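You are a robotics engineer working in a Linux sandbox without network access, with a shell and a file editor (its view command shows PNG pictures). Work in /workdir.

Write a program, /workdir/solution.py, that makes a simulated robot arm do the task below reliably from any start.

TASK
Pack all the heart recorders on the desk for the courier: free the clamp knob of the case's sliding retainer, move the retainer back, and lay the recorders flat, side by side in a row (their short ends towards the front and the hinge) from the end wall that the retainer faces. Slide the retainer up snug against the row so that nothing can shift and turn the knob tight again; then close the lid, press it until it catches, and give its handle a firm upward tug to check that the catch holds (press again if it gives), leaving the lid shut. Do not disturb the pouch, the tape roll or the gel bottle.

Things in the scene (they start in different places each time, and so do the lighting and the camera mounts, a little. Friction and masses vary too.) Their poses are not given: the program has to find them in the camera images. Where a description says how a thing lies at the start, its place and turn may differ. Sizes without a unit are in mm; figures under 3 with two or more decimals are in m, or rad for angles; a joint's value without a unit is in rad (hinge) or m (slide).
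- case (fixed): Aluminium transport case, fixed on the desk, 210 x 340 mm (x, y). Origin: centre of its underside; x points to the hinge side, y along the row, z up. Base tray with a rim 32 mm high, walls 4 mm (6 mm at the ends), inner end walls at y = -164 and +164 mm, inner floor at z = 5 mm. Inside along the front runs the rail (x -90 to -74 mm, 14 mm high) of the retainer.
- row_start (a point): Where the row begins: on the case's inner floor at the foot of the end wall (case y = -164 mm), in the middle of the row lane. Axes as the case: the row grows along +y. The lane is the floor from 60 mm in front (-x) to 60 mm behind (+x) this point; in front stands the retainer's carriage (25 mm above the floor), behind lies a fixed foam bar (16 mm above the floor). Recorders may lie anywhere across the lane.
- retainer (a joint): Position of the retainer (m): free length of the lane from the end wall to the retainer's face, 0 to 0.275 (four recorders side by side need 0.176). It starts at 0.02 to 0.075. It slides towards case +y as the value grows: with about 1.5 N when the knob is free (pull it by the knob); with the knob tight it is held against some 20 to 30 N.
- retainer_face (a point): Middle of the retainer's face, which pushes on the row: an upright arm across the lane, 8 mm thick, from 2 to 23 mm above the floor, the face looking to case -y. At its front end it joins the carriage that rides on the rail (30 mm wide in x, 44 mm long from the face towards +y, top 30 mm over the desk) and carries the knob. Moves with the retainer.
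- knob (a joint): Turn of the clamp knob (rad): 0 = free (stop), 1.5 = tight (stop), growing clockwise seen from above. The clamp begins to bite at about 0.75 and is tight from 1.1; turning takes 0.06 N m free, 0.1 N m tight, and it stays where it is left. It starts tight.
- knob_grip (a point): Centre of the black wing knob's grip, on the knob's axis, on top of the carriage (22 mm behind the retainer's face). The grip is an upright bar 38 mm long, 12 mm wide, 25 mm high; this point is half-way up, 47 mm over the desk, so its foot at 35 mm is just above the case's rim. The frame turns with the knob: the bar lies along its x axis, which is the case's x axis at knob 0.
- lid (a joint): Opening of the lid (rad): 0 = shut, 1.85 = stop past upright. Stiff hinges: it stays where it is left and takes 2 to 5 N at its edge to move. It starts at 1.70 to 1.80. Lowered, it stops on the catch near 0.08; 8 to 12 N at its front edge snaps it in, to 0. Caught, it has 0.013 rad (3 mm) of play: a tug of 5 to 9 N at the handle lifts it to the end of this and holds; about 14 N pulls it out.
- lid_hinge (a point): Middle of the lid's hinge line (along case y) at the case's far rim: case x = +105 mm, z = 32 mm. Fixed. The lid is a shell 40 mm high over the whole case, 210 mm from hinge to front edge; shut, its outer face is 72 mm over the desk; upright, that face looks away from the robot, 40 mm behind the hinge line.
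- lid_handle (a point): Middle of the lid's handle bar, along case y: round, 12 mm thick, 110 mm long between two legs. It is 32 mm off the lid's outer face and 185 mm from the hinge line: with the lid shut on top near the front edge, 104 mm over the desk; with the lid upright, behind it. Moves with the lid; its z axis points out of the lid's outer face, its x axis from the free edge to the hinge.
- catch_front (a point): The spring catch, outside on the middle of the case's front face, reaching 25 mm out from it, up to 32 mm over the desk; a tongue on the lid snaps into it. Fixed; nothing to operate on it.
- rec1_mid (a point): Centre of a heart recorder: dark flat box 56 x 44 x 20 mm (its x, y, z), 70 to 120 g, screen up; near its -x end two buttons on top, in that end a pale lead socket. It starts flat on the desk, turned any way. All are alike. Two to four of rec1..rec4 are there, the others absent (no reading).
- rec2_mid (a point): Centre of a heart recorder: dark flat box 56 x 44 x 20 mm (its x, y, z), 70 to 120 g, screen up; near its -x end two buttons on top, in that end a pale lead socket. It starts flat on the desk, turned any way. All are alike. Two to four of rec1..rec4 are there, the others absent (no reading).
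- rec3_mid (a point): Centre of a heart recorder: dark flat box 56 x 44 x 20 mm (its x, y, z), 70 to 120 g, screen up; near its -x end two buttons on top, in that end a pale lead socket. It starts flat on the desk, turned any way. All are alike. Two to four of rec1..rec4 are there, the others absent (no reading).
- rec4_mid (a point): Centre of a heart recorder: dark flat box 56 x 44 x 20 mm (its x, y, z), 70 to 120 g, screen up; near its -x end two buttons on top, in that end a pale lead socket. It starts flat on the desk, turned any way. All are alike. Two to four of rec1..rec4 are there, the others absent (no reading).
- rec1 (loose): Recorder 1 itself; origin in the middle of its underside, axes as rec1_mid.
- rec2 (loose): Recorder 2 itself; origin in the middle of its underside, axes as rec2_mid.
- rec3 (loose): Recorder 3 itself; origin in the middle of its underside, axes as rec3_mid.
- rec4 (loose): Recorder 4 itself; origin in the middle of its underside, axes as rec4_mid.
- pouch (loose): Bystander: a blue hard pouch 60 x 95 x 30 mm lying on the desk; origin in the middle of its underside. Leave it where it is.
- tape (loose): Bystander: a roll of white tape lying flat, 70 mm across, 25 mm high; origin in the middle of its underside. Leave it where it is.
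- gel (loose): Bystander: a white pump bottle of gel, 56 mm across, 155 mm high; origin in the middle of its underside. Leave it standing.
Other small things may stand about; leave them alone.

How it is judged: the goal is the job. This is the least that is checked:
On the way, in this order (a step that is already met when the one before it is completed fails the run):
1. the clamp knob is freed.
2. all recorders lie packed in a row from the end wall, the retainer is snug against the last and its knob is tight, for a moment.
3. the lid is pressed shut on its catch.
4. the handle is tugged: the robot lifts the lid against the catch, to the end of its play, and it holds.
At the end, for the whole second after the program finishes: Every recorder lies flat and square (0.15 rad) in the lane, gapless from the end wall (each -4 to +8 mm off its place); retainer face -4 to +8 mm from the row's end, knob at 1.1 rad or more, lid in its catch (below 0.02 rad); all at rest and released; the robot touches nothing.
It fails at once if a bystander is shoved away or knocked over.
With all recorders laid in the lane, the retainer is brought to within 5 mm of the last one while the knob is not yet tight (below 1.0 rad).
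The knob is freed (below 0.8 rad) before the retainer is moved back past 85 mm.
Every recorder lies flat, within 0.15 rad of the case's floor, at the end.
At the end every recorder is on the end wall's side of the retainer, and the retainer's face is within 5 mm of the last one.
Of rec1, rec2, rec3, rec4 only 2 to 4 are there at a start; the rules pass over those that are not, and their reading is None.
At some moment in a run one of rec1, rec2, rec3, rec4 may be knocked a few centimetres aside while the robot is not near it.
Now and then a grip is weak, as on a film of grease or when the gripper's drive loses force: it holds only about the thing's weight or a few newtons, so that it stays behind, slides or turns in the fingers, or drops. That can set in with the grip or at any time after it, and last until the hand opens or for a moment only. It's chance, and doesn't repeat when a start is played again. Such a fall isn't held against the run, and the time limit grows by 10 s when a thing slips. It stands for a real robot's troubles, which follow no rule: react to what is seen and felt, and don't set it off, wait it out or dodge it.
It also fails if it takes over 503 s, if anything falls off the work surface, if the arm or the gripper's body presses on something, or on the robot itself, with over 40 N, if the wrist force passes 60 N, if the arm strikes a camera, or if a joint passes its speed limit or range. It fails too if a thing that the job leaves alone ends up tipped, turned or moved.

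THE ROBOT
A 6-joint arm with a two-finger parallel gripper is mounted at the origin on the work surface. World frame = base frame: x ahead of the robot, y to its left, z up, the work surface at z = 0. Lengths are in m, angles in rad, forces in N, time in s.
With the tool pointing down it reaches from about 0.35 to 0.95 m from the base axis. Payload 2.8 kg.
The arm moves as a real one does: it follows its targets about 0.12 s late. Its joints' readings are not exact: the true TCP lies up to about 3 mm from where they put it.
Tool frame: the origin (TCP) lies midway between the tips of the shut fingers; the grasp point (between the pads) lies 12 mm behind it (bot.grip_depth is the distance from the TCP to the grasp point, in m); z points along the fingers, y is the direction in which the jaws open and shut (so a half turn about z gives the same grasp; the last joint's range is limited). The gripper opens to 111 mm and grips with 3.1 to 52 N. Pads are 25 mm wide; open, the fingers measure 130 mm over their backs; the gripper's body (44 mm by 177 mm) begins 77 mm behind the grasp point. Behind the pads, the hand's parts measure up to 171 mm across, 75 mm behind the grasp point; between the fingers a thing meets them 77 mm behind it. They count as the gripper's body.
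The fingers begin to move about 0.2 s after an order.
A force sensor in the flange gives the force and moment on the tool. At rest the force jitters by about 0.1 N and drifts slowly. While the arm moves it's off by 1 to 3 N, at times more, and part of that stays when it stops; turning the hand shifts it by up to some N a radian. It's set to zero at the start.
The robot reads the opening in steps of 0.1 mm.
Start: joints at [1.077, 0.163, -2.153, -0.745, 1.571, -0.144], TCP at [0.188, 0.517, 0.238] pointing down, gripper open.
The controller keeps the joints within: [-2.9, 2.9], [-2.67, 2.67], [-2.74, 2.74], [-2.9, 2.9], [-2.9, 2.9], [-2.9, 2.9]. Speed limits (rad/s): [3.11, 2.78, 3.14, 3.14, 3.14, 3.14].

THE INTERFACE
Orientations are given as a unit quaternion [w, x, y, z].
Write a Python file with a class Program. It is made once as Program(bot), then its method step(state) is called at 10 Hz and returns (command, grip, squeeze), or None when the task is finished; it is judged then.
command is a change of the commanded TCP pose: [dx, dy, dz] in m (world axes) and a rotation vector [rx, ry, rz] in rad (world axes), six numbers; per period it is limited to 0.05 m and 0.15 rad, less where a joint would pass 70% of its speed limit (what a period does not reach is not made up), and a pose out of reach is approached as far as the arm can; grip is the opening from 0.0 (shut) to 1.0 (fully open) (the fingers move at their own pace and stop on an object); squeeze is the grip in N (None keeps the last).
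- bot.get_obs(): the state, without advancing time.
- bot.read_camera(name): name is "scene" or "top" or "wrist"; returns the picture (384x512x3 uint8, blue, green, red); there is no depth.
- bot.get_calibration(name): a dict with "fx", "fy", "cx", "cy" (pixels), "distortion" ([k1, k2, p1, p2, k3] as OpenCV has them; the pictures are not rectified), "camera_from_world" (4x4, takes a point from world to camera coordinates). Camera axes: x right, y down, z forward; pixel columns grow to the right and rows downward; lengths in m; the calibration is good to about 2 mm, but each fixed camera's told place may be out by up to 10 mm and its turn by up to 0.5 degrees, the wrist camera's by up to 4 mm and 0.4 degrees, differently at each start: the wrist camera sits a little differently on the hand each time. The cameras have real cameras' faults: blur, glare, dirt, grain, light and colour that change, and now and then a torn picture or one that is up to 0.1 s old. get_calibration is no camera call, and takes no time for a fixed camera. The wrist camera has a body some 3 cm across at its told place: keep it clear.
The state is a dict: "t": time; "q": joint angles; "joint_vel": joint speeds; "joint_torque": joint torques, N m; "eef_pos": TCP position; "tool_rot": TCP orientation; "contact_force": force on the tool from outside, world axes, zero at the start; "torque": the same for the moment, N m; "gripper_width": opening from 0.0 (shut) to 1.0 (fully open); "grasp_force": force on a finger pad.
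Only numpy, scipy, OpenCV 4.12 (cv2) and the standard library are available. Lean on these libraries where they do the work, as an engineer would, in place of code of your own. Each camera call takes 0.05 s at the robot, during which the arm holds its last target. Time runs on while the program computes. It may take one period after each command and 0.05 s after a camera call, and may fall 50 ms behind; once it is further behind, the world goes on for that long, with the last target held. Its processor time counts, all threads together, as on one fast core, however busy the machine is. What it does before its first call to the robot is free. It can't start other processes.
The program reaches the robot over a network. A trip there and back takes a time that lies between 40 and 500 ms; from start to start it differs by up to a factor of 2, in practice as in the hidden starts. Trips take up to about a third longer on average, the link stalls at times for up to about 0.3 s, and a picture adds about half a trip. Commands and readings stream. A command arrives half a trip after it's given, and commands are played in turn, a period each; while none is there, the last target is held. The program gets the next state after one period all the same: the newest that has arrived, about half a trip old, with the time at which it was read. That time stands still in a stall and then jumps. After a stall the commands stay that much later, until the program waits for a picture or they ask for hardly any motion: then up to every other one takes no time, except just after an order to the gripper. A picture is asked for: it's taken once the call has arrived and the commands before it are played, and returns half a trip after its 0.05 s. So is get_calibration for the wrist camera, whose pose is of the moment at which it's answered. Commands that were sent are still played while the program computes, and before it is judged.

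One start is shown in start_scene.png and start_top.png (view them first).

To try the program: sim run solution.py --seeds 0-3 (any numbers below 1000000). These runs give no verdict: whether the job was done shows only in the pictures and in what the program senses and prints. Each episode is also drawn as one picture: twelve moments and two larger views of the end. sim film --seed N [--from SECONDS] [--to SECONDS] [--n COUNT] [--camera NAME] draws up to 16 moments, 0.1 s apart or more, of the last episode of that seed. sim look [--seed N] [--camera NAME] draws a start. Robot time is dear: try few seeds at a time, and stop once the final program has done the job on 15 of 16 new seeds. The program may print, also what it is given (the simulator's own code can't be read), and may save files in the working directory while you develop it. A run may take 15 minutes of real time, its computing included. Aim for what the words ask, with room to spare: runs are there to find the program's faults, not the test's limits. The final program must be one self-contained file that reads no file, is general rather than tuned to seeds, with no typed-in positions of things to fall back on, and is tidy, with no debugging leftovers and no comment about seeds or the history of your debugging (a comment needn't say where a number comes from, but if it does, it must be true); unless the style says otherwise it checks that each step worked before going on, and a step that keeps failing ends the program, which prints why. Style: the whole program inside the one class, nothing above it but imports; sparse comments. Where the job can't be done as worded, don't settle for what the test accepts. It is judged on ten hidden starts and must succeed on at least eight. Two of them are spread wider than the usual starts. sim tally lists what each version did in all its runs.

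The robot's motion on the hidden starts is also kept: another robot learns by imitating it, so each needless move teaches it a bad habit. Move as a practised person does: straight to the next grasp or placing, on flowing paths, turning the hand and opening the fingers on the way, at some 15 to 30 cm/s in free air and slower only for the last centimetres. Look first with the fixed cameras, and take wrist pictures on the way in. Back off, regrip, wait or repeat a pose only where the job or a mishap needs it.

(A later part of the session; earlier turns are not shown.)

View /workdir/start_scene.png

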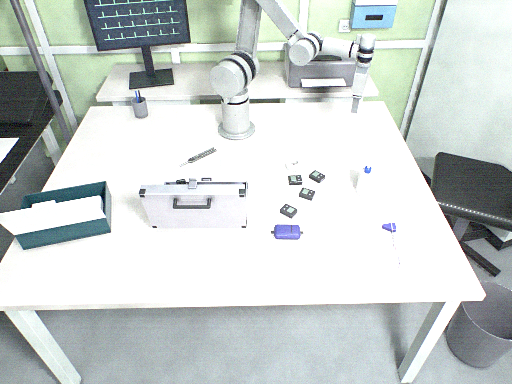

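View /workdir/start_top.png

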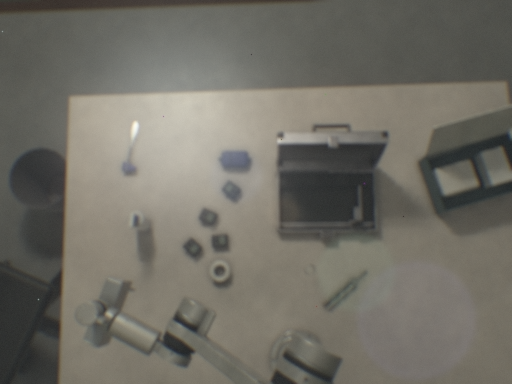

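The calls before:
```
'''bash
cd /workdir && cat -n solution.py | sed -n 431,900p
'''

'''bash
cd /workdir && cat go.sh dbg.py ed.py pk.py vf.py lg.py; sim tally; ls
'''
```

```text
   431	    def settle(self):
   432	        """Wait until the readings show the arm at its target, or at rest short of it."""
   433	        recent = deque(maxlen=3)
   434	        for period in range(25):
   435	            if not recent or self.state["t"] > recent[-1]["t"]:
   436	                recent.append(self.state)
   437	            error = self.measured_pose(self.state) - self.pose
   438	            still = np.ptp([np.r_[s["eef_pos"], 0.1 * s["gripper_width"], 0.05 * s["q"][5]] for s in recent], axis=0).max() < 0.0004
   439	            if np.linalg.norm(error * [1, 1, 1, 0.05, 0]) < 0.0015 or (period > self.lag and still):
   440	                return
   441	            yield self.pose
   442	
   443	    def grip(self, squeeze):
   444	        """Shut the fingers; the last readings before they touch are the force sensor's zero."""
   445	        self.opening, self.squeeze = 0.0, squeeze
   446	        free, widths = deque([self.state["contact_force"]], 2), deque(maxlen=2)
   447	        before, stamp = self.width(), self.state["t"]
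   448	        for period in range(25):
   449	            yield self.pose
   450	            if self.state["t"] == stamp:
   451	                continue
   452	            stamp = self.state["t"]
   453	            widths.append(self.width())
   454	            if self.state["grasp_force"] < 0.2 and widths[-1] > before - 0.003:
   455	                free.append(self.state["contact_force"])
   456	            elif period > 3 and np.ptp(widths) < 0.0005:
   457	                break
   458	        self.tare = np.mean(free, 0)
   459	
   460	    def release(self, opening):
   461	        self.opening, self.holding = opening, False
   462	        yield from self.wait(4)
   463	
   464	    @staticmethod
   465	    def rounded(points):
   466	        """A dense path through the points with its corners rounded off."""
   467	        u = np.linspace(0, 1, 16)[:, None]
   468	        path = [points[:1]]
   469	        for before, corner, after in zip(points, points[1:], points[2:]):
   470	            a, b = (corner + (p - corner) * min(0.5, 0.1 / max(np.linalg.norm((p - corner)[:3]), 1e-6))
   471	                    for p in (before, after))
   472	            path.append((1 - u) ** 2 * a + 2 * u * (1 - u) * corner + u ** 2 * b)
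   473	        path = np.vstack(path + [points[-1:]])
   474	        length = np.r_[0, np.cumsum(np.linalg.norm(np.diff(path, axis=0) * [1, 1, 1, 0.2, 0.2], axis=1) + 1e-9)]
   475	        along = np.linspace(0, length[-1], max(8, int(length[-1] / 0.003)))
   476	        return np.column_stack([np.interp(along, length, c) for c in path.T]), along
   477	
   478	    def glide(self, waypoints, speed=0.27, landing=False, stop=None, opening=None):
   479	        path, along = self.rounded(np.array([self.pose, *waypoints]))
   480	        ds, accel = along[1], 0.55
   481	        bend = np.linalg.norm(np.diff(path[:, :3], 2, axis=0), axis=1) / ds ** 2
   482	        limit = np.r_[0, np.minimum(speed, np.sqrt(0.8 / (bend + 1e-6))), 0]
   483	        if landing:
   484	            limit = np.minimum(limit, 0.025 + 3 * (along[-1] - along))
   485	        pace = np.sqrt((limit ** 2 + 2 * accel * np.abs(along[:, None] - along)).min(1))
   486	        time = np.r_[0, np.cumsum(2 * ds / (pace[1:] + pace[:-1]))]
   487	        ticks = np.linspace(0, time[-1], int(time[-1] / self.PERIOD) + 2)[1:]
   488	        start = self.pose
   489	        for tick in ticks:
   490	            pose = np.array([np.interp(tick, time, c) for c in path.T])
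   491	            if stop and stop():
   492	                # Brake along the path.
   493	                pose = (pose + self.pose) / 2
   494	                yield pose
   495	                return
   496	            if opening and (pose[2] > start[2] + 0.025 or pose[2] > 0.07):
   497	                self.opening = opening
   498	            yield pose
   499	
   500	    def travel(self, goal, opening=None, stop=None):
   501	        """Lift clear, then take the shortest of a few routes that keeps the hand off everything."""
   502	        start = self.pose
   503	        rise = max(start[2] + 0.044, self.CARRY) if start[2] < 0.055 else start[2]
   504	        lead = [np.r_[start[:2], rise, start[3:]]] if rise > start[2] else []
   505	        first, level = np.r_[start[:2], rise], max(rise, goal[2])
   506	        gate = self.place(self.case, [-0.03, 0.25, (rise + goal[2]) / 2])
   507	        middle = (first + goal[:3]) / 2
   508	        outward = middle * np.r_[[max(1, 0.5 / np.linalg.norm(middle[:2]))] * 2, 1]
   509	        routes = [[], [outward], [outward + [0, 0, 0.06]], [gate], [np.r_[middle[:2], level + 0.05]], [np.r_[gate[:2], level + 0.06]],
   510	                  [np.r_[middle[:2], level + 0.11]], [self.place(self.case, [0.0, 0.0, level + 0.015])],
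   511	                  [np.r_[first[:2], 0.2], np.r_[gate[:2], 0.2]], [np.r_[gate[:2], 0.2], np.r_[goal[:2], 0.2]],
   512	                  [np.r_[first[:2], 0.3], np.r_[goal[:2], 0.3]]]
   513	        width = max(self.width(), opening or 0)
   514	        solids = self.obstacles()
   515	        ends = self.clearance(np.array([np.r_[first, start[3:]], goal]), width, solids)
   516	        needed = min(0.015, ends - 0.003)
   517	        lengths = [np.cumsum(np.linalg.norm(np.diff([first, *via, goal[:3]], axis=0), axis=1) + 1e-6) for via in routes]
   518	        best, best_clearance = [goal], -np.inf
   519	        for via, run in sorted(zip(routes, lengths), key=lambda route: route[1][-1]):
   520	            points = [np.r_[p, start[3:] + (goal[3:] - start[3:]) * s / run[-1]] for p, s in zip(via, run)] + [goal]
   521	            path, _ = self.rounded(np.array([np.r_[first, start[3:]], *points]))
   522	            radius = np.linalg.norm(path[:, :2], axis=1)
   523	            if radius.min() < min(0.39, radius[0], radius[-1]) - 0.005:
   524	                continue
   525	            clearance = self.clearance(path[::4], width, solids)
   526	            if clearance > best_clearance:
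   527	                best, best_clearance = points, clearance
   528	            if clearance >= needed:
   529	                break
   530	        yield from self.glide(lead + best, stop=stop, opening=opening)
   531	
   532	    def feel_down(self, lowest, force, highest=np.inf):
   533	        """Creep down until something below highest pushes back, counting the motion the readings do not show yet."""
   534	        stiffness, most = 19000, 28
   535	        sent, began = [0.0], self.state["t"]
   536	        for period in range(120):
   537	            felt = self.force()[2]
   538	            if self.pose[2] < lowest or (felt > force and self.state["eef_pos"][2] < highest):
   539	                return
   540	            stale = max(0, period - round((self.state["t"] - began) / self.PERIOD))
   541	            sent.append(0.5 * ((most - felt) / stiffness - sum(sent[-(self.lag + stale):])))
   542	            yield self.pose - [0, 0, sent[-1], 0, 0]
   543	
   544	    # ---- Planning ----
   545	
   546	    class Recorder:
   547	        """A rough one is placed by the fixed cameras only; a perched one rests on something, lift above its support."""
   548	
   549	        def __init__(self, pose, rough=False, lift=0.0, perched=False):
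   550	            self.pose, self.rough, self.lift, self.perched = np.array(pose, float), rough, lift, perched
   551	
   552	    def where(self, recorder):
   553	        return recorder.pose + self.top_error() * recorder.rough
   554	
   555	    def in_case(self, pose):
   556	        return self.in_box(self.relative(self.case, pose[:2]), [0.105, 0.17])
   557	
   558	    def support(self, pose):
   559	        return self.FLOOR if self.in_case(pose) else 0.0
   560	
   561	    def obstacles(self, but=None):
   562	        """Upright rounded boxes: (flat pose, half sizes, rounding, height)."""
   563	        face = self.WALL + self.retainer
   564	        parts = [(-0.105, -0.074, -0.17, 0.17, 0.032), (0.053, 0.105, -0.17, 0.17, 0.021),
   565	                 (-0.105, 0.105, -0.17, -0.164, 0.032), (-0.105, 0.105, 0.164, 0.17, 0.032),
   566	                 (-0.13, -0.105, -0.025, 0.025, 0.032), (0.105, 0.2, -0.17, 0.17, 0.255),
   567	                 (-0.067, 0.053, face, face + 0.008, 0.028), (-0.067, -0.021, face, face + 0.026, 0.028),
   568	                 (-0.101, -0.063, face, face + 0.044, 0.06)]
   569	        solids = [(self.at((x0 + x1) / 2, (y0 + y1) / 2, 0, 0)[[0, 1, 3]], [(x1 - x0) / 2, (y1 - y0) / 2], 0, height)
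   570	                  for x0, x1, y0, y1, height in parts]
   571	        solids += [(self.where(r), self.HALF[:2], 0, self.support(r.pose) + r.lift + 0.02)
   572	                   for r in self.loose + self.row if r is not but]
   573	        return solids + [(self.pouch + self.top_error(), [0.022, 0.04], 0.011, 0.03),
   574	                         (self.tape + self.top_error(), [0, 0], 0.038, 0.025), (self.gel, [0, 0], 0.048, 0.155)]
   575	
   576	    def top_error(self):
   577	        return (self.case - self.case_from_top) * [1, 1, 0]
   578	
   579	    def distance(self, points, solids):
   580	        nearest = np.inf
   581	        for pose, half, rounding, height in solids:
   582	            beyond = np.abs(self.relative(pose, points[..., :2])) - half
   583	            side = np.linalg.norm(np.maximum(beyond, 0), axis=-1) + np.minimum(beyond.max(-1), 0) - rounding
   584	            nearest = min(nearest, np.maximum(side, points[..., 2] - height).min())
   585	        return nearest
   586	
   587	    def clearance(self, poses, width, solids):
   588	        """Least distance between the solids and the hand (fingers, body, camera and load) at these poses."""
   589	        half = width / 2
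   590	        hand = [(x, side * (half + y), z) for side in (-1, 1) for x in (-0.0125, 0, 0.0125)
   591	                for y, z in ((0, 0), (0.005, 0), (0.0095, 0), (0.0105, 0.03), (0.012, 0.06), (0.03, 0.075))]
   592	        hand += [(x, y, 0.087) for x in (-0.022, 0.022) for y in np.linspace(-0.089, 0.089, 7)]
   593	        hand += [(0.085, y, 0.147) for y in (-0.02, 0.02)]
   594	        if self.holding:
   595	            hand += [(x, y, -self.TIP_HEIGHT) for x in (-0.028, 0, 0.028) for y in (-0.028, 0, 0.028)]
   596	        return self.distance(np.array([self.place(p[[0, 1, 3]], hand) + [0, 0, p[2]] for p in poses]), solids)
   597	
   598	    def choose_grasp(self, target):
   599	        """By the short ends, so that it can be laid against its neighbour; across only if those are blocked."""
   600	        x, y, yaw = self.where(target)
   601	        base = self.support(target.pose) + self.TIP_HEIGHT
   602	        solids = self.obstacles(but=target)
   603	        nearby = np.linalg.norm(self.pose[:2] - [x, y]) < 0.05
   604	        options = []
   605	        for quarter in range(4):
   606	            lengthwise = quarter % 2 == 1
   607	            width = 2 * self.HALF[0 if lengthwise else 1]
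   608	            heading = (yaw + quarter * np.pi / 2 + np.pi) % (2 * np.pi) - np.pi
   609	            if abs(np.arctan2(y, x) - 0.15 - heading) > 2.65:
   610	                continue
   611	            for spare in (0.013, 0.007):
   612	                for z in base + max(target.lift - 0.004, 0) + np.array([0, 0.005]):
   613	                    pose = np.array([x, y, z, heading, 0])
   614	                    clearance = self.clearance(pose[None], width + spare, solids)
   615	                    cost = (2 * (not lengthwise) + 0.5 * (spare < 0.01) + 100 * (z - base)
   616	                            + 5 * (clearance < 0.002) + 300 * max(0.002 - clearance, 0))
   617	                    turn = abs(heading - (self.pose[3] if nearby else -1.1))
   618	                    options.append(SimpleNamespace(
   619	                        target=target, pose=pose, width=width, opening=width + spare, lengthwise=lengthwise,
   620	                        reach=self.HALF[1] if lengthwise else (width + spare) / 2 + 0.01,
   621	                        clearance=clearance, cost=cost, rank=cost + 0.1 * turn))
   622	        return min(options, key=lambda option: option.rank)
   623	
   624	    def free_slot(self, reach):
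   625	        """Case y of the first place in the lane with this much room to either side, or None."""
   626	        edge = self.WALL
   627	        for r in sorted(self.row, key=lambda r: self.relative(self.case, r.pose[:2])[1]):
   628	            y, skew = self.relative(self.case, r.pose[:2])[1], r.pose[2] - self.case[2]
   629	            extent = np.abs([np.sin(skew), np.cos(skew)]) @ self.HALF[:2]
   630	            if y - extent - edge > 2 * (reach + self.GAP):
   631	                break
   632	            edge = y + extent
   633	        slot = edge + self.GAP + reach
   634	        return slot if slot + reach + self.GAP < self.WALL + self.retainer else None
   635	
   636	    def note(self, seen, moved=0.08):
   637	        """Match sightings with the recorders known so far, and sort them into the row and those still to fetch."""
   638	        known = self.loose + self.row
   639	        apart = np.array([[np.linalg.norm((self.where(a) - self.where(b))[:2]) for b in known] for a in seen])
   640	        apart = np.minimum(apart.reshape(len(seen), len(known)), moved)
   641	        for i, j in zip(*linear_sum_assignment(apart ** 2)):
   642	            if apart[i, j] < moved:
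   643	                (self.loose if known[j] in self.loose else self.row).remove(known[j])
   644	                vars(known[j]).update(vars(seen[i]))
   645	                seen[i] = known[j]
   646	        for r in seen:
   647	            x, y = self.relative(self.case, r.pose[:2])
   648	            packed = (abs(x - self.LANE) < 0.036 and self.WALL < y < self.WALL + self.retainer
   649	                      and abs(np.sin(r.pose[2] - self.case[2])) < 0.2 and not r.perched)
   650	            (self.row if packed else self.loose).append(r)
   651	        return seen
   652	
   653	    # ---- Pictures ----
   654	
   655	    @staticmethod
   656	    def place(pose, points):
   657	        """Points of a thing that lies at a flat pose, in the parent frame."""
   658	        points = np.array(points, float)
   659	        c, s = np.cos(pose[2]), np.sin(pose[2])
   660	        points[..., :2] = points[..., :2] @ [[c, s], [-s, c]] + pose[:2]
   661	        return points
   662	
   663	    @staticmethod
   664	    def relative(pose, points):
   665	        points = np.array(points, float)
   666	        c, s = np.cos(pose[2]), np.sin(pose[2])
   667	        points[..., :2] = (points[..., :2] - pose[:2]) @ [[c, -s], [s, c]]
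   668	        return points
   669	
   670	    @staticmethod
   671	    def in_box(points, half):
   672	        return (np.abs(points[..., :2]) < half).all(-1)
   673	
   674	    @staticmethod
   675	    def on_lid(angle, along, out):
   676	        """Case coordinates of a lid point, from its distance along the lid and its height over the lid's rim."""
   677	        c, s = np.cos(angle), np.sin(angle)
   678	        return np.array([0.105 - along * c + out * s, 0, 0.032 + along * s + out * c])
   679	
   680	    @staticmethod
   681	    def make_view(image, lens, extrinsic):
   682	        image = image.astype(np.float32)
   683	        return SimpleNamespace(grey=cv2.GaussianBlur(image.mean(2), (0, 0), 0.6), lens=lens, extrinsic=extrinsic,
   684	                               blue=np.log((image[..., 0] + 10) / (image[..., 1] + 10)))
   685	
   686	    def fixed_view(self, name):
   687	        lens = self.bot.get_calibration(name)
   688	        return self.make_view(self.bot.read_camera(name), lens, lens["camera_from_world"])
   689	
   690	    def wrist_view(self):
   691	        image = self.bot.read_camera("wrist")
   692	        tool = self.tool_frame(self.bot.get_obs())
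   693	        view = self.make_view(image, self.lens, self.mount @ np.linalg.inv(tool))
   694	        view.tool = tool
   695	        return view
   696	
   697	    def look(self):
   698	        """A wrist picture of the settled arm, with the hand blanked out."""
   699	        yield from self.wait(2)
   700	        view = self.wrist_view()
   701	        self.state = self.bot.get_obs()
   702	        # The controller does not make up for motion it had to cut short.
   703	        if np.linalg.norm(view.tool[:3, 3] - self.pose[:3]) > 0.0035 and np.abs(self.state["joint_vel"]).max() < 0.02:
   704	            self.adopt_measured_pose()
   705	        view.whole, half = view.grey.copy(), self.width() / 2
   706	        for side in (-1, 1):
   707	            for block in (((-0.001, 0.002), (0.011, 0.002), (-0.001, -0.08), (0.018, -0.07)),
   708	                          ((0, -0.072), (0.034, -0.072), (0, -0.09), (0.034, -0.09))):
   709	                self.blank(view, [(x, side * (half + y), z) for x in (-0.015, 0.015) for y, z in block])
   710	        view.grey[int(self.project(view, np.array([0.019, 0, -0.089]), self.mount)[1]):] = np.nan
   711	        return view
   712	
   713	    def blank(self, view, tool_points):
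   714	        mask = np.zeros(view.grey.shape, np.uint8)
   715	        cv2.fillConvexPoly(mask, cv2.convexHull(self.project(view, np.array(tool_points), self.mount).astype(np.int32)), 1)
   716	        view.grey[mask > 0] = np.nan
   717	
   718	    @staticmethod
   719	    def project(view, points, extrinsic=None):
   720	        m = view.extrinsic if extrinsic is None else extrinsic
   721	        p = points @ m[:3, :3].T + m[:3, 3]
   722	        p = p[..., :2] / np.maximum(p[..., 2:], 1e-3)
   723	        lens = view.lens
   724	        p = p * (1 + lens["distortion"][0] * (p * p).sum(-1, keepdims=True))
   725	        return p * [lens["fx"], lens["fy"]] + [lens["cx"], lens["cy"]]
   726	
   727	    @staticmethod
   728	    def sample(image, pixels):
   729	        return cv2.remap(image, pixels.astype(np.float32), None, cv2.INTER_LINEAR,
   730	                         borderMode=cv2.BORDER_CONSTANT, borderValue=np.nan)
   731	
   732	    @staticmethod
   733	    def grid(xs, ys):
   734	        return np.stack(np.meshgrid(xs, ys, [0.0], indexing="ij"), -1)[:, :, 0]
   735	
   736	    def flatten(self, view, cells, z, channel="grey"):
   737	        """The picture laid out on a level plane."""
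   738	        flat = self.sample(getattr(view, channel), self.project(view, cells + [0, 0, z]))
   739	        return np.nan_to_num(flat, nan=np.nanmedian(flat) if np.isfinite(flat).any() else 0)
   740	
   741	    def scan(self, flat, paint, reach, yaws):
   742	        """Correlation of a flattened picture with a painted pattern, for each yaw and cell."""
   743	        n = round(reach / self.CELL)
   744	        padded = cv2.copyMakeBorder(flat, n, n, n, n, cv2.BORDER_REPLICATE)
   745	        return np.array([cv2.matchTemplate(padded, self.render(paint, yaw, n, self.CELL), cv2.TM_CCOEFF_NORMED) for yaw in yaws])
   746	
   747	    def render(self, paint, yaw, n, cell):
   748	        fine = (np.arange(6 * n + 3) - 3 * n - 1) * cell / 3
   749	        pattern = paint(self.relative([0, 0, yaw], self.grid(fine, fine))).astype(np.float32)
   750	        return cv2.GaussianBlur(cv2.resize(pattern, (2 * n + 1,) * 2, interpolation=cv2.INTER_AREA), (0, 0), 1.0)
   751	
   752	    @staticmethod
   753	    def slopes(flat):
   754	        return np.dstack(np.gradient(flat))
   755	
   756	    def directions(self, flat):
   757	        """Directions of the brightness gradient, fading out where it is faint; shading hardly changes them."""
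   758	        slopes = np.nan_to_num(self.slopes(cv2.GaussianBlur(np.log(flat + 10), (0, 0), 0.7)))
   759	        return slopes / np.hypot(np.linalg.norm(slopes, axis=-1, keepdims=True), 0.012)
   760	
   761	    @staticmethod
   762	    def peaks(score, cells, floor, spacing):
   763	        score = score.copy()
   764	        for _ in range(7):
   765	            index = np.unravel_index(score.argmax(), score.shape)
   766	            if score[index] < floor:
   767	                return
   768	            yield index
   769	            score[np.linalg.norm(cells - cells[index], axis=-1) < spacing] = -1
   770	
   771	    # ---- Edge models ----
   772	
   773	    @staticmethod
   774	    def outline(segments, spacing):
   775	        """Points and tangents along edges; an edge has its brighter side on the left, as the camera sees it."""
   776	        rows = []
   777	        for a, b in np.array(segments, float):
   778	            length = np.linalg.norm(b - a)
   779	            n = max(2, round(length / spacing))
   780	            rows += [np.r_[a + (b - a) * (i + 0.5) / n, (b - a) / length] for i in range(n)]
   781	        return np.array(rows)
   782	
   783	    @staticmethod
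   784	    def stripe(a, b, width, z):
   785	        """Both edges of a bright stripe, or of a dark one if the width is negative."""
   786	        a, b = np.array([*a, z]), np.array([*b, z])
   787	        side = np.cross([0, 0, 1], b - a) / np.linalg.norm(b - a) * width / 2
   788	        return [(a - side, b - side), (b + side, a + side)]
   789	
   790	    def patch(self, x, y, length, width, z):
   791	        return (self.stripe((x - length / 2, y), (x + length / 2, y), width, z)
   792	                + self.stripe((x, y - width / 2), (x, y + width / 2), length, z))
   793	
   794	    def contrast(self, view, edges, gap, poses):
   795	        """How well the edges show in the picture, from -1 to 1, at each of the flat poses."""
   796	        across = gap * np.cross([0, 0, 1], edges[:, 3:])
   797	        points = np.r_[edges[:, :3] + across, edges[:, :3] - across]
   798	        scores = np.empty(len(poses))
   799	        for yaw in np.unique(poses[:, 2]):
   800	            same = poses[:, 2] == yaw
   801	            world = self.place([0, 0, yaw], points) + poses[same, None] * [1, 1, 0]
   802	            bright, dark = np.split(self.sample(view.grey, self.project(view, world)), 2, axis=1)
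   803	            scores[same] = np.nan_to_num(np.tanh((bright - dark) / (0.1 * (bright + dark) + 2))).mean(1)
   804	        return scores
   805	
   806	    def search(self, view, edges, gap, centre, span, step):
   807	        axes = [c + d * np.arange(-round(s / d), round(s / d) + 1) for c, s, d in zip(centre, span, step)]
   808	        poses = np.stack(np.meshgrid(*axes), -1).reshape(-1, 3)
   809	        scores = self.contrast(view, edges, gap, poses)
   810	        return poses[scores.argmax()], scores.max()
   811	
   812	    def snap(self, view, pixels, ahead, reach):
   813	        """The dark-to-bright step nearest to each projected edge point."""
   814	        along = ahead - pixels
   815	        normal = np.c_[along[:, 1], -along[:, 0]] / (np.linalg.norm(along, axis=1, keepdims=True) + 1e-9)
   816	        offsets = np.arange(-reach - 1, reach + 1.01, 0.25)
   817	        profile = self.sample(view.grey, pixels[:, None] + offsets[:, None] * normal[:, None])
   818	        seen = np.isfinite(profile).all(1)
   819	        profile = np.nan_to_num(profile)
   820	        rise, offsets = profile[:, 6:] - profile[:, :-6], offsets[3:-3]
   821	        best = (rise * np.exp(-0.5 * (offsets / reach) ** 2)).argmax(1)
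   822	        height = rise[np.arange(len(rise)), best]
   823	        mass = np.maximum(rise - 0.5 * height[:, None], 0) * (np.abs(offsets - offsets[best, None]) < 1.1) + 1e-9
   824	        shift = (mass * offsets).sum(1) / mass.sum(1)
   825	        weight = np.clip(height / (0.06 * profile.mean(1) + 1.5) - 0.2, 0, 1) * seen
   826	        return pixels + shift[:, None] * normal, normal, weight, seen
   827	
   828	    def fit(self, view, edges, to_pixels, start, sigma, reaches=(3, 2)):
   829	        """Parameters that lay the edges on the picture's, and the share of the visible edges that agrees."""
   830	        points, ahead = edges[:, :3], edges[:, :3] + 0.001 * edges[:, 3:]
   831	        params = np.array(start, float)
   832	        for reach in reaches:
   833	            found, normal, weight, seen = self.snap(view, to_pixels(params, points), to_pixels(params, ahead), reach)
   834	            misfit = lambda p: ((to_pixels(p, points) - found) * normal).sum(1)
   835	            soft = 0.4 * reach
   836	            cost = lambda p: np.r_[np.tanh(misfit(p) / soft) * soft * weight, 0.7 * (p - start) / sigma]
   837	            params = least_squares(cost, params, x_scale=sigma, max_nfev=10).x
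   838	        agree = (np.abs(misfit(params)) < 1) & (weight > 0.2)
   839	        return params, agree.sum() / max(seen.sum(), 0.4 * len(seen))
   840	
   841	    # ---- Finding things ----
   842	
   843	    def calibrate_mount(self):
   844	        """Correct the wrist camera's told place by the outline of the open fingers and the hand."""
   845	        segments = [((0.0169, -0.03, -0.089), (0.0169, 0.03, -0.089))]
   846	        for side in (-1, 1):
   847	            pad, back = side * self.FULL_OPENING / 2, side * (self.FULL_OPENING / 2 + 0.009)
   848	            finger = [((0.007, pad, -0.001), (-0.007, pad, -0.001)), ((-0.0115, pad, -0.005), (-0.012, pad, -0.033)),
   849	                      ((0.0125, back, -0.06), (0.0105, back, -0.008))]
   850	            segments += [edge[::-side] for edge in finger]
   851	        for _ in range(self.TRIES):
   852	            view = self.wrist_view()
   853	            shift, agree = self.fit(view, self.outline(segments, 0.003), lambda s, p: self.project(view, p + s, self.mount),
   854	                                    np.zeros(3), np.full(3, 0.002), (6, 3, 2))
   855	            if agree > 0.65:
   856	                self.mount[:3, 3] += self.mount[:3, :3] @ shift
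   857	                break
   858	        return view
   859	
   860	    def case_edges(self):
   861	        return (self.stripe((-0.09, 0), (0.09, 0), 2 * self.WALL, 0.032)
   862	                + self.stripe((self.RAIL, -0.15), (self.RAIL, 0.15), 0.016, 0.014)
   863	                + [((-0.101, -0.15, 0.032), (-0.101, 0.15, 0.032))])
   864	
   865	    def rough_case(self, top):
   866	        (rim_x, _, rim_z), (bar_x, _, bar_z) = self.on_lid(1.75, 0.21, 0), self.on_lid(1.75, 0.185, 0.072)
   867	        coarse = (self.case_edges()[:2] + self.stripe((bar_x, -0.05), (bar_x, 0.05), -0.012, bar_z)
   868	                  + [((-0.074, -0.08, 0.014), (-0.074, 0.15, 0.014)), ((rim_x, 0.15, rim_z), (rim_x, -0.15, rim_z))])
   869	        pose, score = self.search(top, self.outline(coarse, 0.025), 0.012, [0.55, 0, 0], [0.2, 0.45, 0.48], [0.01, 0.015, 0.08])
   870	        if score < 0.55:
   871	            raise RuntimeError("the open case is not to be seen")
   872	        return self.search(top, self.outline(self.case_edges(), 0.008), 0.005, pose, [0.018, 0.018, 0.09], [0.003, 0.003, 0.015])[0]
   873	
   874	    def refine_case(self, view):
   875	        """The first close view fixes the case's pose; later ones are aligned to it."""
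   876	        edges = self.outline(self.case_edges(), 0.005)
   877	        span = [0.006, 0.006, 0.015] if self.case_fixed else [0.033, 0.033, 0.075]
   878	        start, _ = self.search(view, edges[::2], 0.003, self.case, span, [0.003, 0.003, 0.015])
   879	        found, agree = self.fit(view, edges, lambda q, p: self.project(view, self.place(q, p) + [0, 0, q[3]]),
   880	                                np.r_[start, 0], np.array([0.01, 0.01, 0.05, 0.001]), (4, 3, 2))
   881	        if agree < 0.55:
   882	            return False
   883	        if not self.case_fixed:
   884	            self.case, self.case_fixed = found[:3], True
   885	        correction = np.eye(4)
   886	        correction[:3, :3] = Rotation.from_euler("Z", found[2] - self.case[2]).as_matrix()
   887	        correction[:3, 3] = found[[0, 1, 3]] - correction[:3, :2] @ self.case[:2]
   888	        view.extrinsic = view.extrinsic @ correction
   889	        return True
   890	
   891	    def retainer_edges(self):
   892	        face = self.WALL
   893	        return self.outline(self.stripe((-0.018, face + 0.004), (0.05, face + 0.004), 0.008, 0.028)
   894	                            + [((-0.064, face, 0.028), (-0.018, face, 0.028))], 0.004)
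   895	
   896	    def find_retainer(self, view, positions, gap):
   897	        poses = np.array([self.at(0, y, 0, 0)[[0, 1, 3]] for y in positions])
   898	        return positions[self.contrast(view, self.retainer_edges(), gap, poses).argmax()]
   899	
   900	    def refine_retainer(self, view):
```

```text
#!/bin/bash
# usage: go.sh seeds [extra debug file]
cat solution.py dbg.py $2 > dev.py
sim run dev.py --seeds $1 > d/out.txt 2>&1
awk '/^seed [0-9]+:/{s=$2+0} /ID /{print "mv d/r_"$2".pkl d/r"s".pkl"}' d/out.txt | sh
cat d/out.txt

import pickle as _pk, os as _os
_Base = Program
class Program(_Base):
    def __init__(s, bot):
        s._log=[]; s._pics=[]; s._views=[]; s._tag=''
        class B:
            def __getattr__(_, n): return getattr(bot, n)
            def read_camera(_, n):
                im=bot.read_camera(n); s._pics.append((n,im,bot.get_obs(),s._tag)); return im
        super().__init__(B())
    def say(s,*a):
        with np.printoptions(precision=4,suppress=True,linewidth=200): print('%.1f'%s.bot.get_obs()['t'],*a)
    def stack(s):
        g=s.job; n=[]
        while g is not None and hasattr(g,'gi_code'):
            if g.gi_code.co_name!='w': n.append(g.gi_code.co_name)
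            g=g.gi_yieldfrom
        return '/'.join(n[1:])
    def step(s, st):
        try: r=super().step(st)
        except Exception:
            import traceback; print(traceback.format_exc()); r=None
        s._tag=s.stack() if r is not None else 'end'
        s._log.append((st,s.pose.copy(),s._tag,s.opening))
        if r is None:
            keep={k:v for k,v in s.__dict__.items() if k in('case','mount','lens','retainer','gel','tape','pouch','case_from_top','lag','count')}
            _pk.dump((s._log,s._pics,keep),open('/workdir/d/r_%d.pkl'%_os.getpid(),'wb')); print('ID',_os.getpid())
        return r
    def survey(s):
        super().survey(); s.say('lag',s.lag,'case',s.case,'ret %.3f'%s.retainer,'gel',s.gel[:2],'n',s.count)
    def refine_case(s,v):
        r=super().refine_case(v); s.say('case',r,s.case); return r
    def refine_retainer(s,v):
        o=s.retainer; r=super().refine_retainer(v); s.say('ret',r,'%.4f -> %.4f'%(o,s.retainer)); return r
    def find_recorders(s,v,c,reach):
        r=super().find_recorders(v,c,reach)
        s.say('recs',*[('C' if s.in_case(x.pose) else 'D')+str(np.r_[s.relative(s.case,x.pose[:2]),x.pose[2]-s.case[2]].round(4))+('P%.3f'%x.lift if x.perched else '') for x in r],' '.join(s.__dict__.pop('_lk',[]))); return r
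    def fit_face(s,v,a,b):
        r=super().fit_face(v,a,b); s.__dict__.setdefault('_lk',[]).append('%.2f'%r[1]); return r
    def find_held(s,v,g):
        r=super().find_held(v,g); s.say('held',r.centre,r.extent,'' if g.lengthwise else 'ACROSS','clr %.3f'%g.clearance,' '.join(s.__dict__.pop('_lk',[]))); return r
    def slide(s,*a):
        yield from super().slide(*a); s.say('slid to %.4f aim %.4f w %.4f'%(s.retainer,a[0],s.width()),s.force())
    def find_lid(s,a):
        r=yield from super().find_lid(a); s.say('lid',r); return r
class Ed:
    def __init__(s,f='solution.py'): s.f=f; s.s=open(f).read()
    def r(s,a,b):
        assert s.s.count(a)==1,(s.s.count(a),a); s.s=s.s.replace(a,b)
    def d(s,name,new):
        a=s.s.index('    def %s('%name); import re
        m=re.search(r'\n\n    (def |@|# ----)',s.s[a:]); b=a+m.start()+1 if m else len(s.s)
        s.s=s.s[:a]+new.lstrip('\n')+s.s[b:] if new else s.s[:a]+s.s[b+1:]
    def w(s): open(s.f,'w').write(s.s)
from u import *
import sys,itertools
for s in sys.argv[1:]:
    log,pics,k=pickle.load(open('d/r%s.pkl'%s,'rb'))
    F=np.array([l[0]['contact_force'] for l in log]); g=np.array([l[0]['grasp_force'] for l in log]); base=F[0]; out={}
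    for i,l in enumerate(log):
        if 'look' in l[2] and g[i]<.2 or l[2].endswith('travel/glide') and g[i]<.2: base=.5*base+.5*F[i]
        tag=log[max(0,i-k['lag'])][2].split('/'); key=next((t for t in tag[::-1] if t not in('glide','wait','settle','grip','release','look','travel')),'')
        f=np.linalg.norm(F[i]-base)
        if f>out.get(key,(0,))[0]: out[key]=(f,l[0]['t'])
    print(s,*['%s %.0f@%.1f'%(a,*b) for a,b in out.items() if b[0]>9])
from rp import *
# independent look at the packed row (picture from above the handle) and summary of forces
I=[]
for s in sys.argv[1:]:
    log,pics,k=pickle.load(open('d/r%s.pkl'%s,'rb'))
    c=[x for x in pics if 'find_lid' in x[3]]
    if not c: print(s,'no lid picture'); continue
    n,im,o,tag=c[0]; b=Bot(); b.st=o; b.im=im; p=solution.Program(b); p.__dict__.update(k); p.state=o; p.adopt_measured_pose(); v=p.wrist_view()
    ce=p.outline([((.0,-.164,.032),(-.09,-.164,.032))]+p.case_edges()[2:],.005)
    st,_=p.search(v,ce,.003,p.case,[.012,.012,.03],[.002,.002,.01]); q,ag=p.fit(v,ce,lambda q,x:p.project(v,p.place(q,x)),st,np.array([.01,.01,.05])); p.case=q
    p.refine_retainer(v)
    g=p.place(q,p.grid(np.arange(.04,-.115,-.0005),np.arange(.09,-.175,-.0005)))+[0,0,.04]
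    a=cv2.remap(im,p.project(v,g).astype('f4'),None,cv2.INTER_CUBIC); a=(255*np.clip(a/np.percentile(a,97),0,1)**.6).astype('u1'); cv2.putText(a,s,(5,20),0,.7,(0,255,255),2); I.append(a)
    tug=[l for l in log if 'tug_handle' in l[2] or ('release' in l[2] and 'shut_lid' in l[2])]
    up=p.place([0,0,q[2]],[.072,0,.185])/.185; gi=[i for i,l in enumerate(tug) if 'grip' in l[2]]; f0=tug[gi[-1]-3][0]['contact_force'] if gi else 0
    F=[-(l[0]['contact_force']-f0)@up for l in tug[gi[-1]:]] if gi else [0]
    print(s,'n',k['count'],'gap seen %.1f mm'%((p.retainer-k['count']*.044)*1e3),'tug peak %.1f N, >6N for %.1f s, reseat %.1f'%(max(F),sum(np.array(F)>6)*.1,min(F)))
while len(I)%4: I.append(I[0]*0)
cv2.imwrite('d/a.png',np.vstack([np.hstack(I[i:i+4]) for i in range(0,len(I),4)]))
from u import *
import sys
from solution import Program as P
np.set_printoptions(precision=1)
log,pics,k=pickle.load(open('d/r%s.pkl'%sys.argv[1],'rb')); case=k['case']
a,b=float(sys.argv[2]),float(sys.argv[3]); n=int(sys.argv[4]) if len(sys.argv)>4 else 1
f=lambda v:' '.join('%6.1f'%x for x in v)
for st,c,tag,op in log[::n]:
    if a<=st['t']<=b: print('%.1f'%st['t'],f(P.relative(case,c[:3])*1e3),'%5.2f|'%(c[3]-case[2]),f(P.relative(case,st['eef_pos'])*1e3),'|',f(P.relative([0,0,case[2]],st['contact_force'])),'w%.1f g%.1f'%(st['gripper_width']*111,st['grasp_force']),'/'.join(tag.split('/')[-2:]))
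version 1, grab.py: 2 runs, on seeds 0-1; peak wrist force 0 N, highest fall 0 mm, largest shift of a thing to be left alone 0 mm
version 2, ex1.py: 4 runs, on seeds 2-5; peak wrist force 1 N, highest fall 0 mm, largest shift of a thing to be left alone 0 mm
version 3, grab.py: 24 runs, on seeds 6-29; peak wrist force 0 N, highest fall 0 mm, largest shift of a thing to be left alone 0 mm
version 4, ex2.py: 1 runs, on seeds 4; peak wrist force 52 N, highest fall 0 mm, largest shift of a thing to be left alone 0 mm
version 5, ex3.py: 1 runs, on seeds 3; peak wrist force 58 N, highest fall 0 mm, largest shift of a thing to be left alone 0 mm
version 6, dev.py: 2 runs, on seeds 4-5; peak wrist force 22 N, highest fall 3 mm, largest shift of a thing to be left alone 0 mm
version 7, dev.py: 2 runs, on seeds 0-1; peak wrist force 42 N, highest fall 4 mm, largest shift of a thing to be left alone 0 mm
version 8, dev.py: 2 runs, on seeds 0-1; peak wrist force 26 N, highest fall 0 mm, largest shift of a thing to be left alone 0 mm
version 9, dev.py: 4 runs, on seeds 7-10; peak wrist force 42 N, highest fall 0 mm, largest shift of a thing to be left alone 0 mm
The program as it stands hasn't run.
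d
dbg.py
dev.py
ed.py
ex1.py
ex2.py
ex3.py
go.sh
grab.py
lg.py
per.py
pics
pk.py
pv.py
rp.py
solution.py
start_scene.png
start_top.png
t1.py
t10.py
t11.py
t12.py
t13.py
t2.py
t3.py
t4.py
t5.py
t6.py
t7.py
t8.py
t9.py
u.py
vf.py
```

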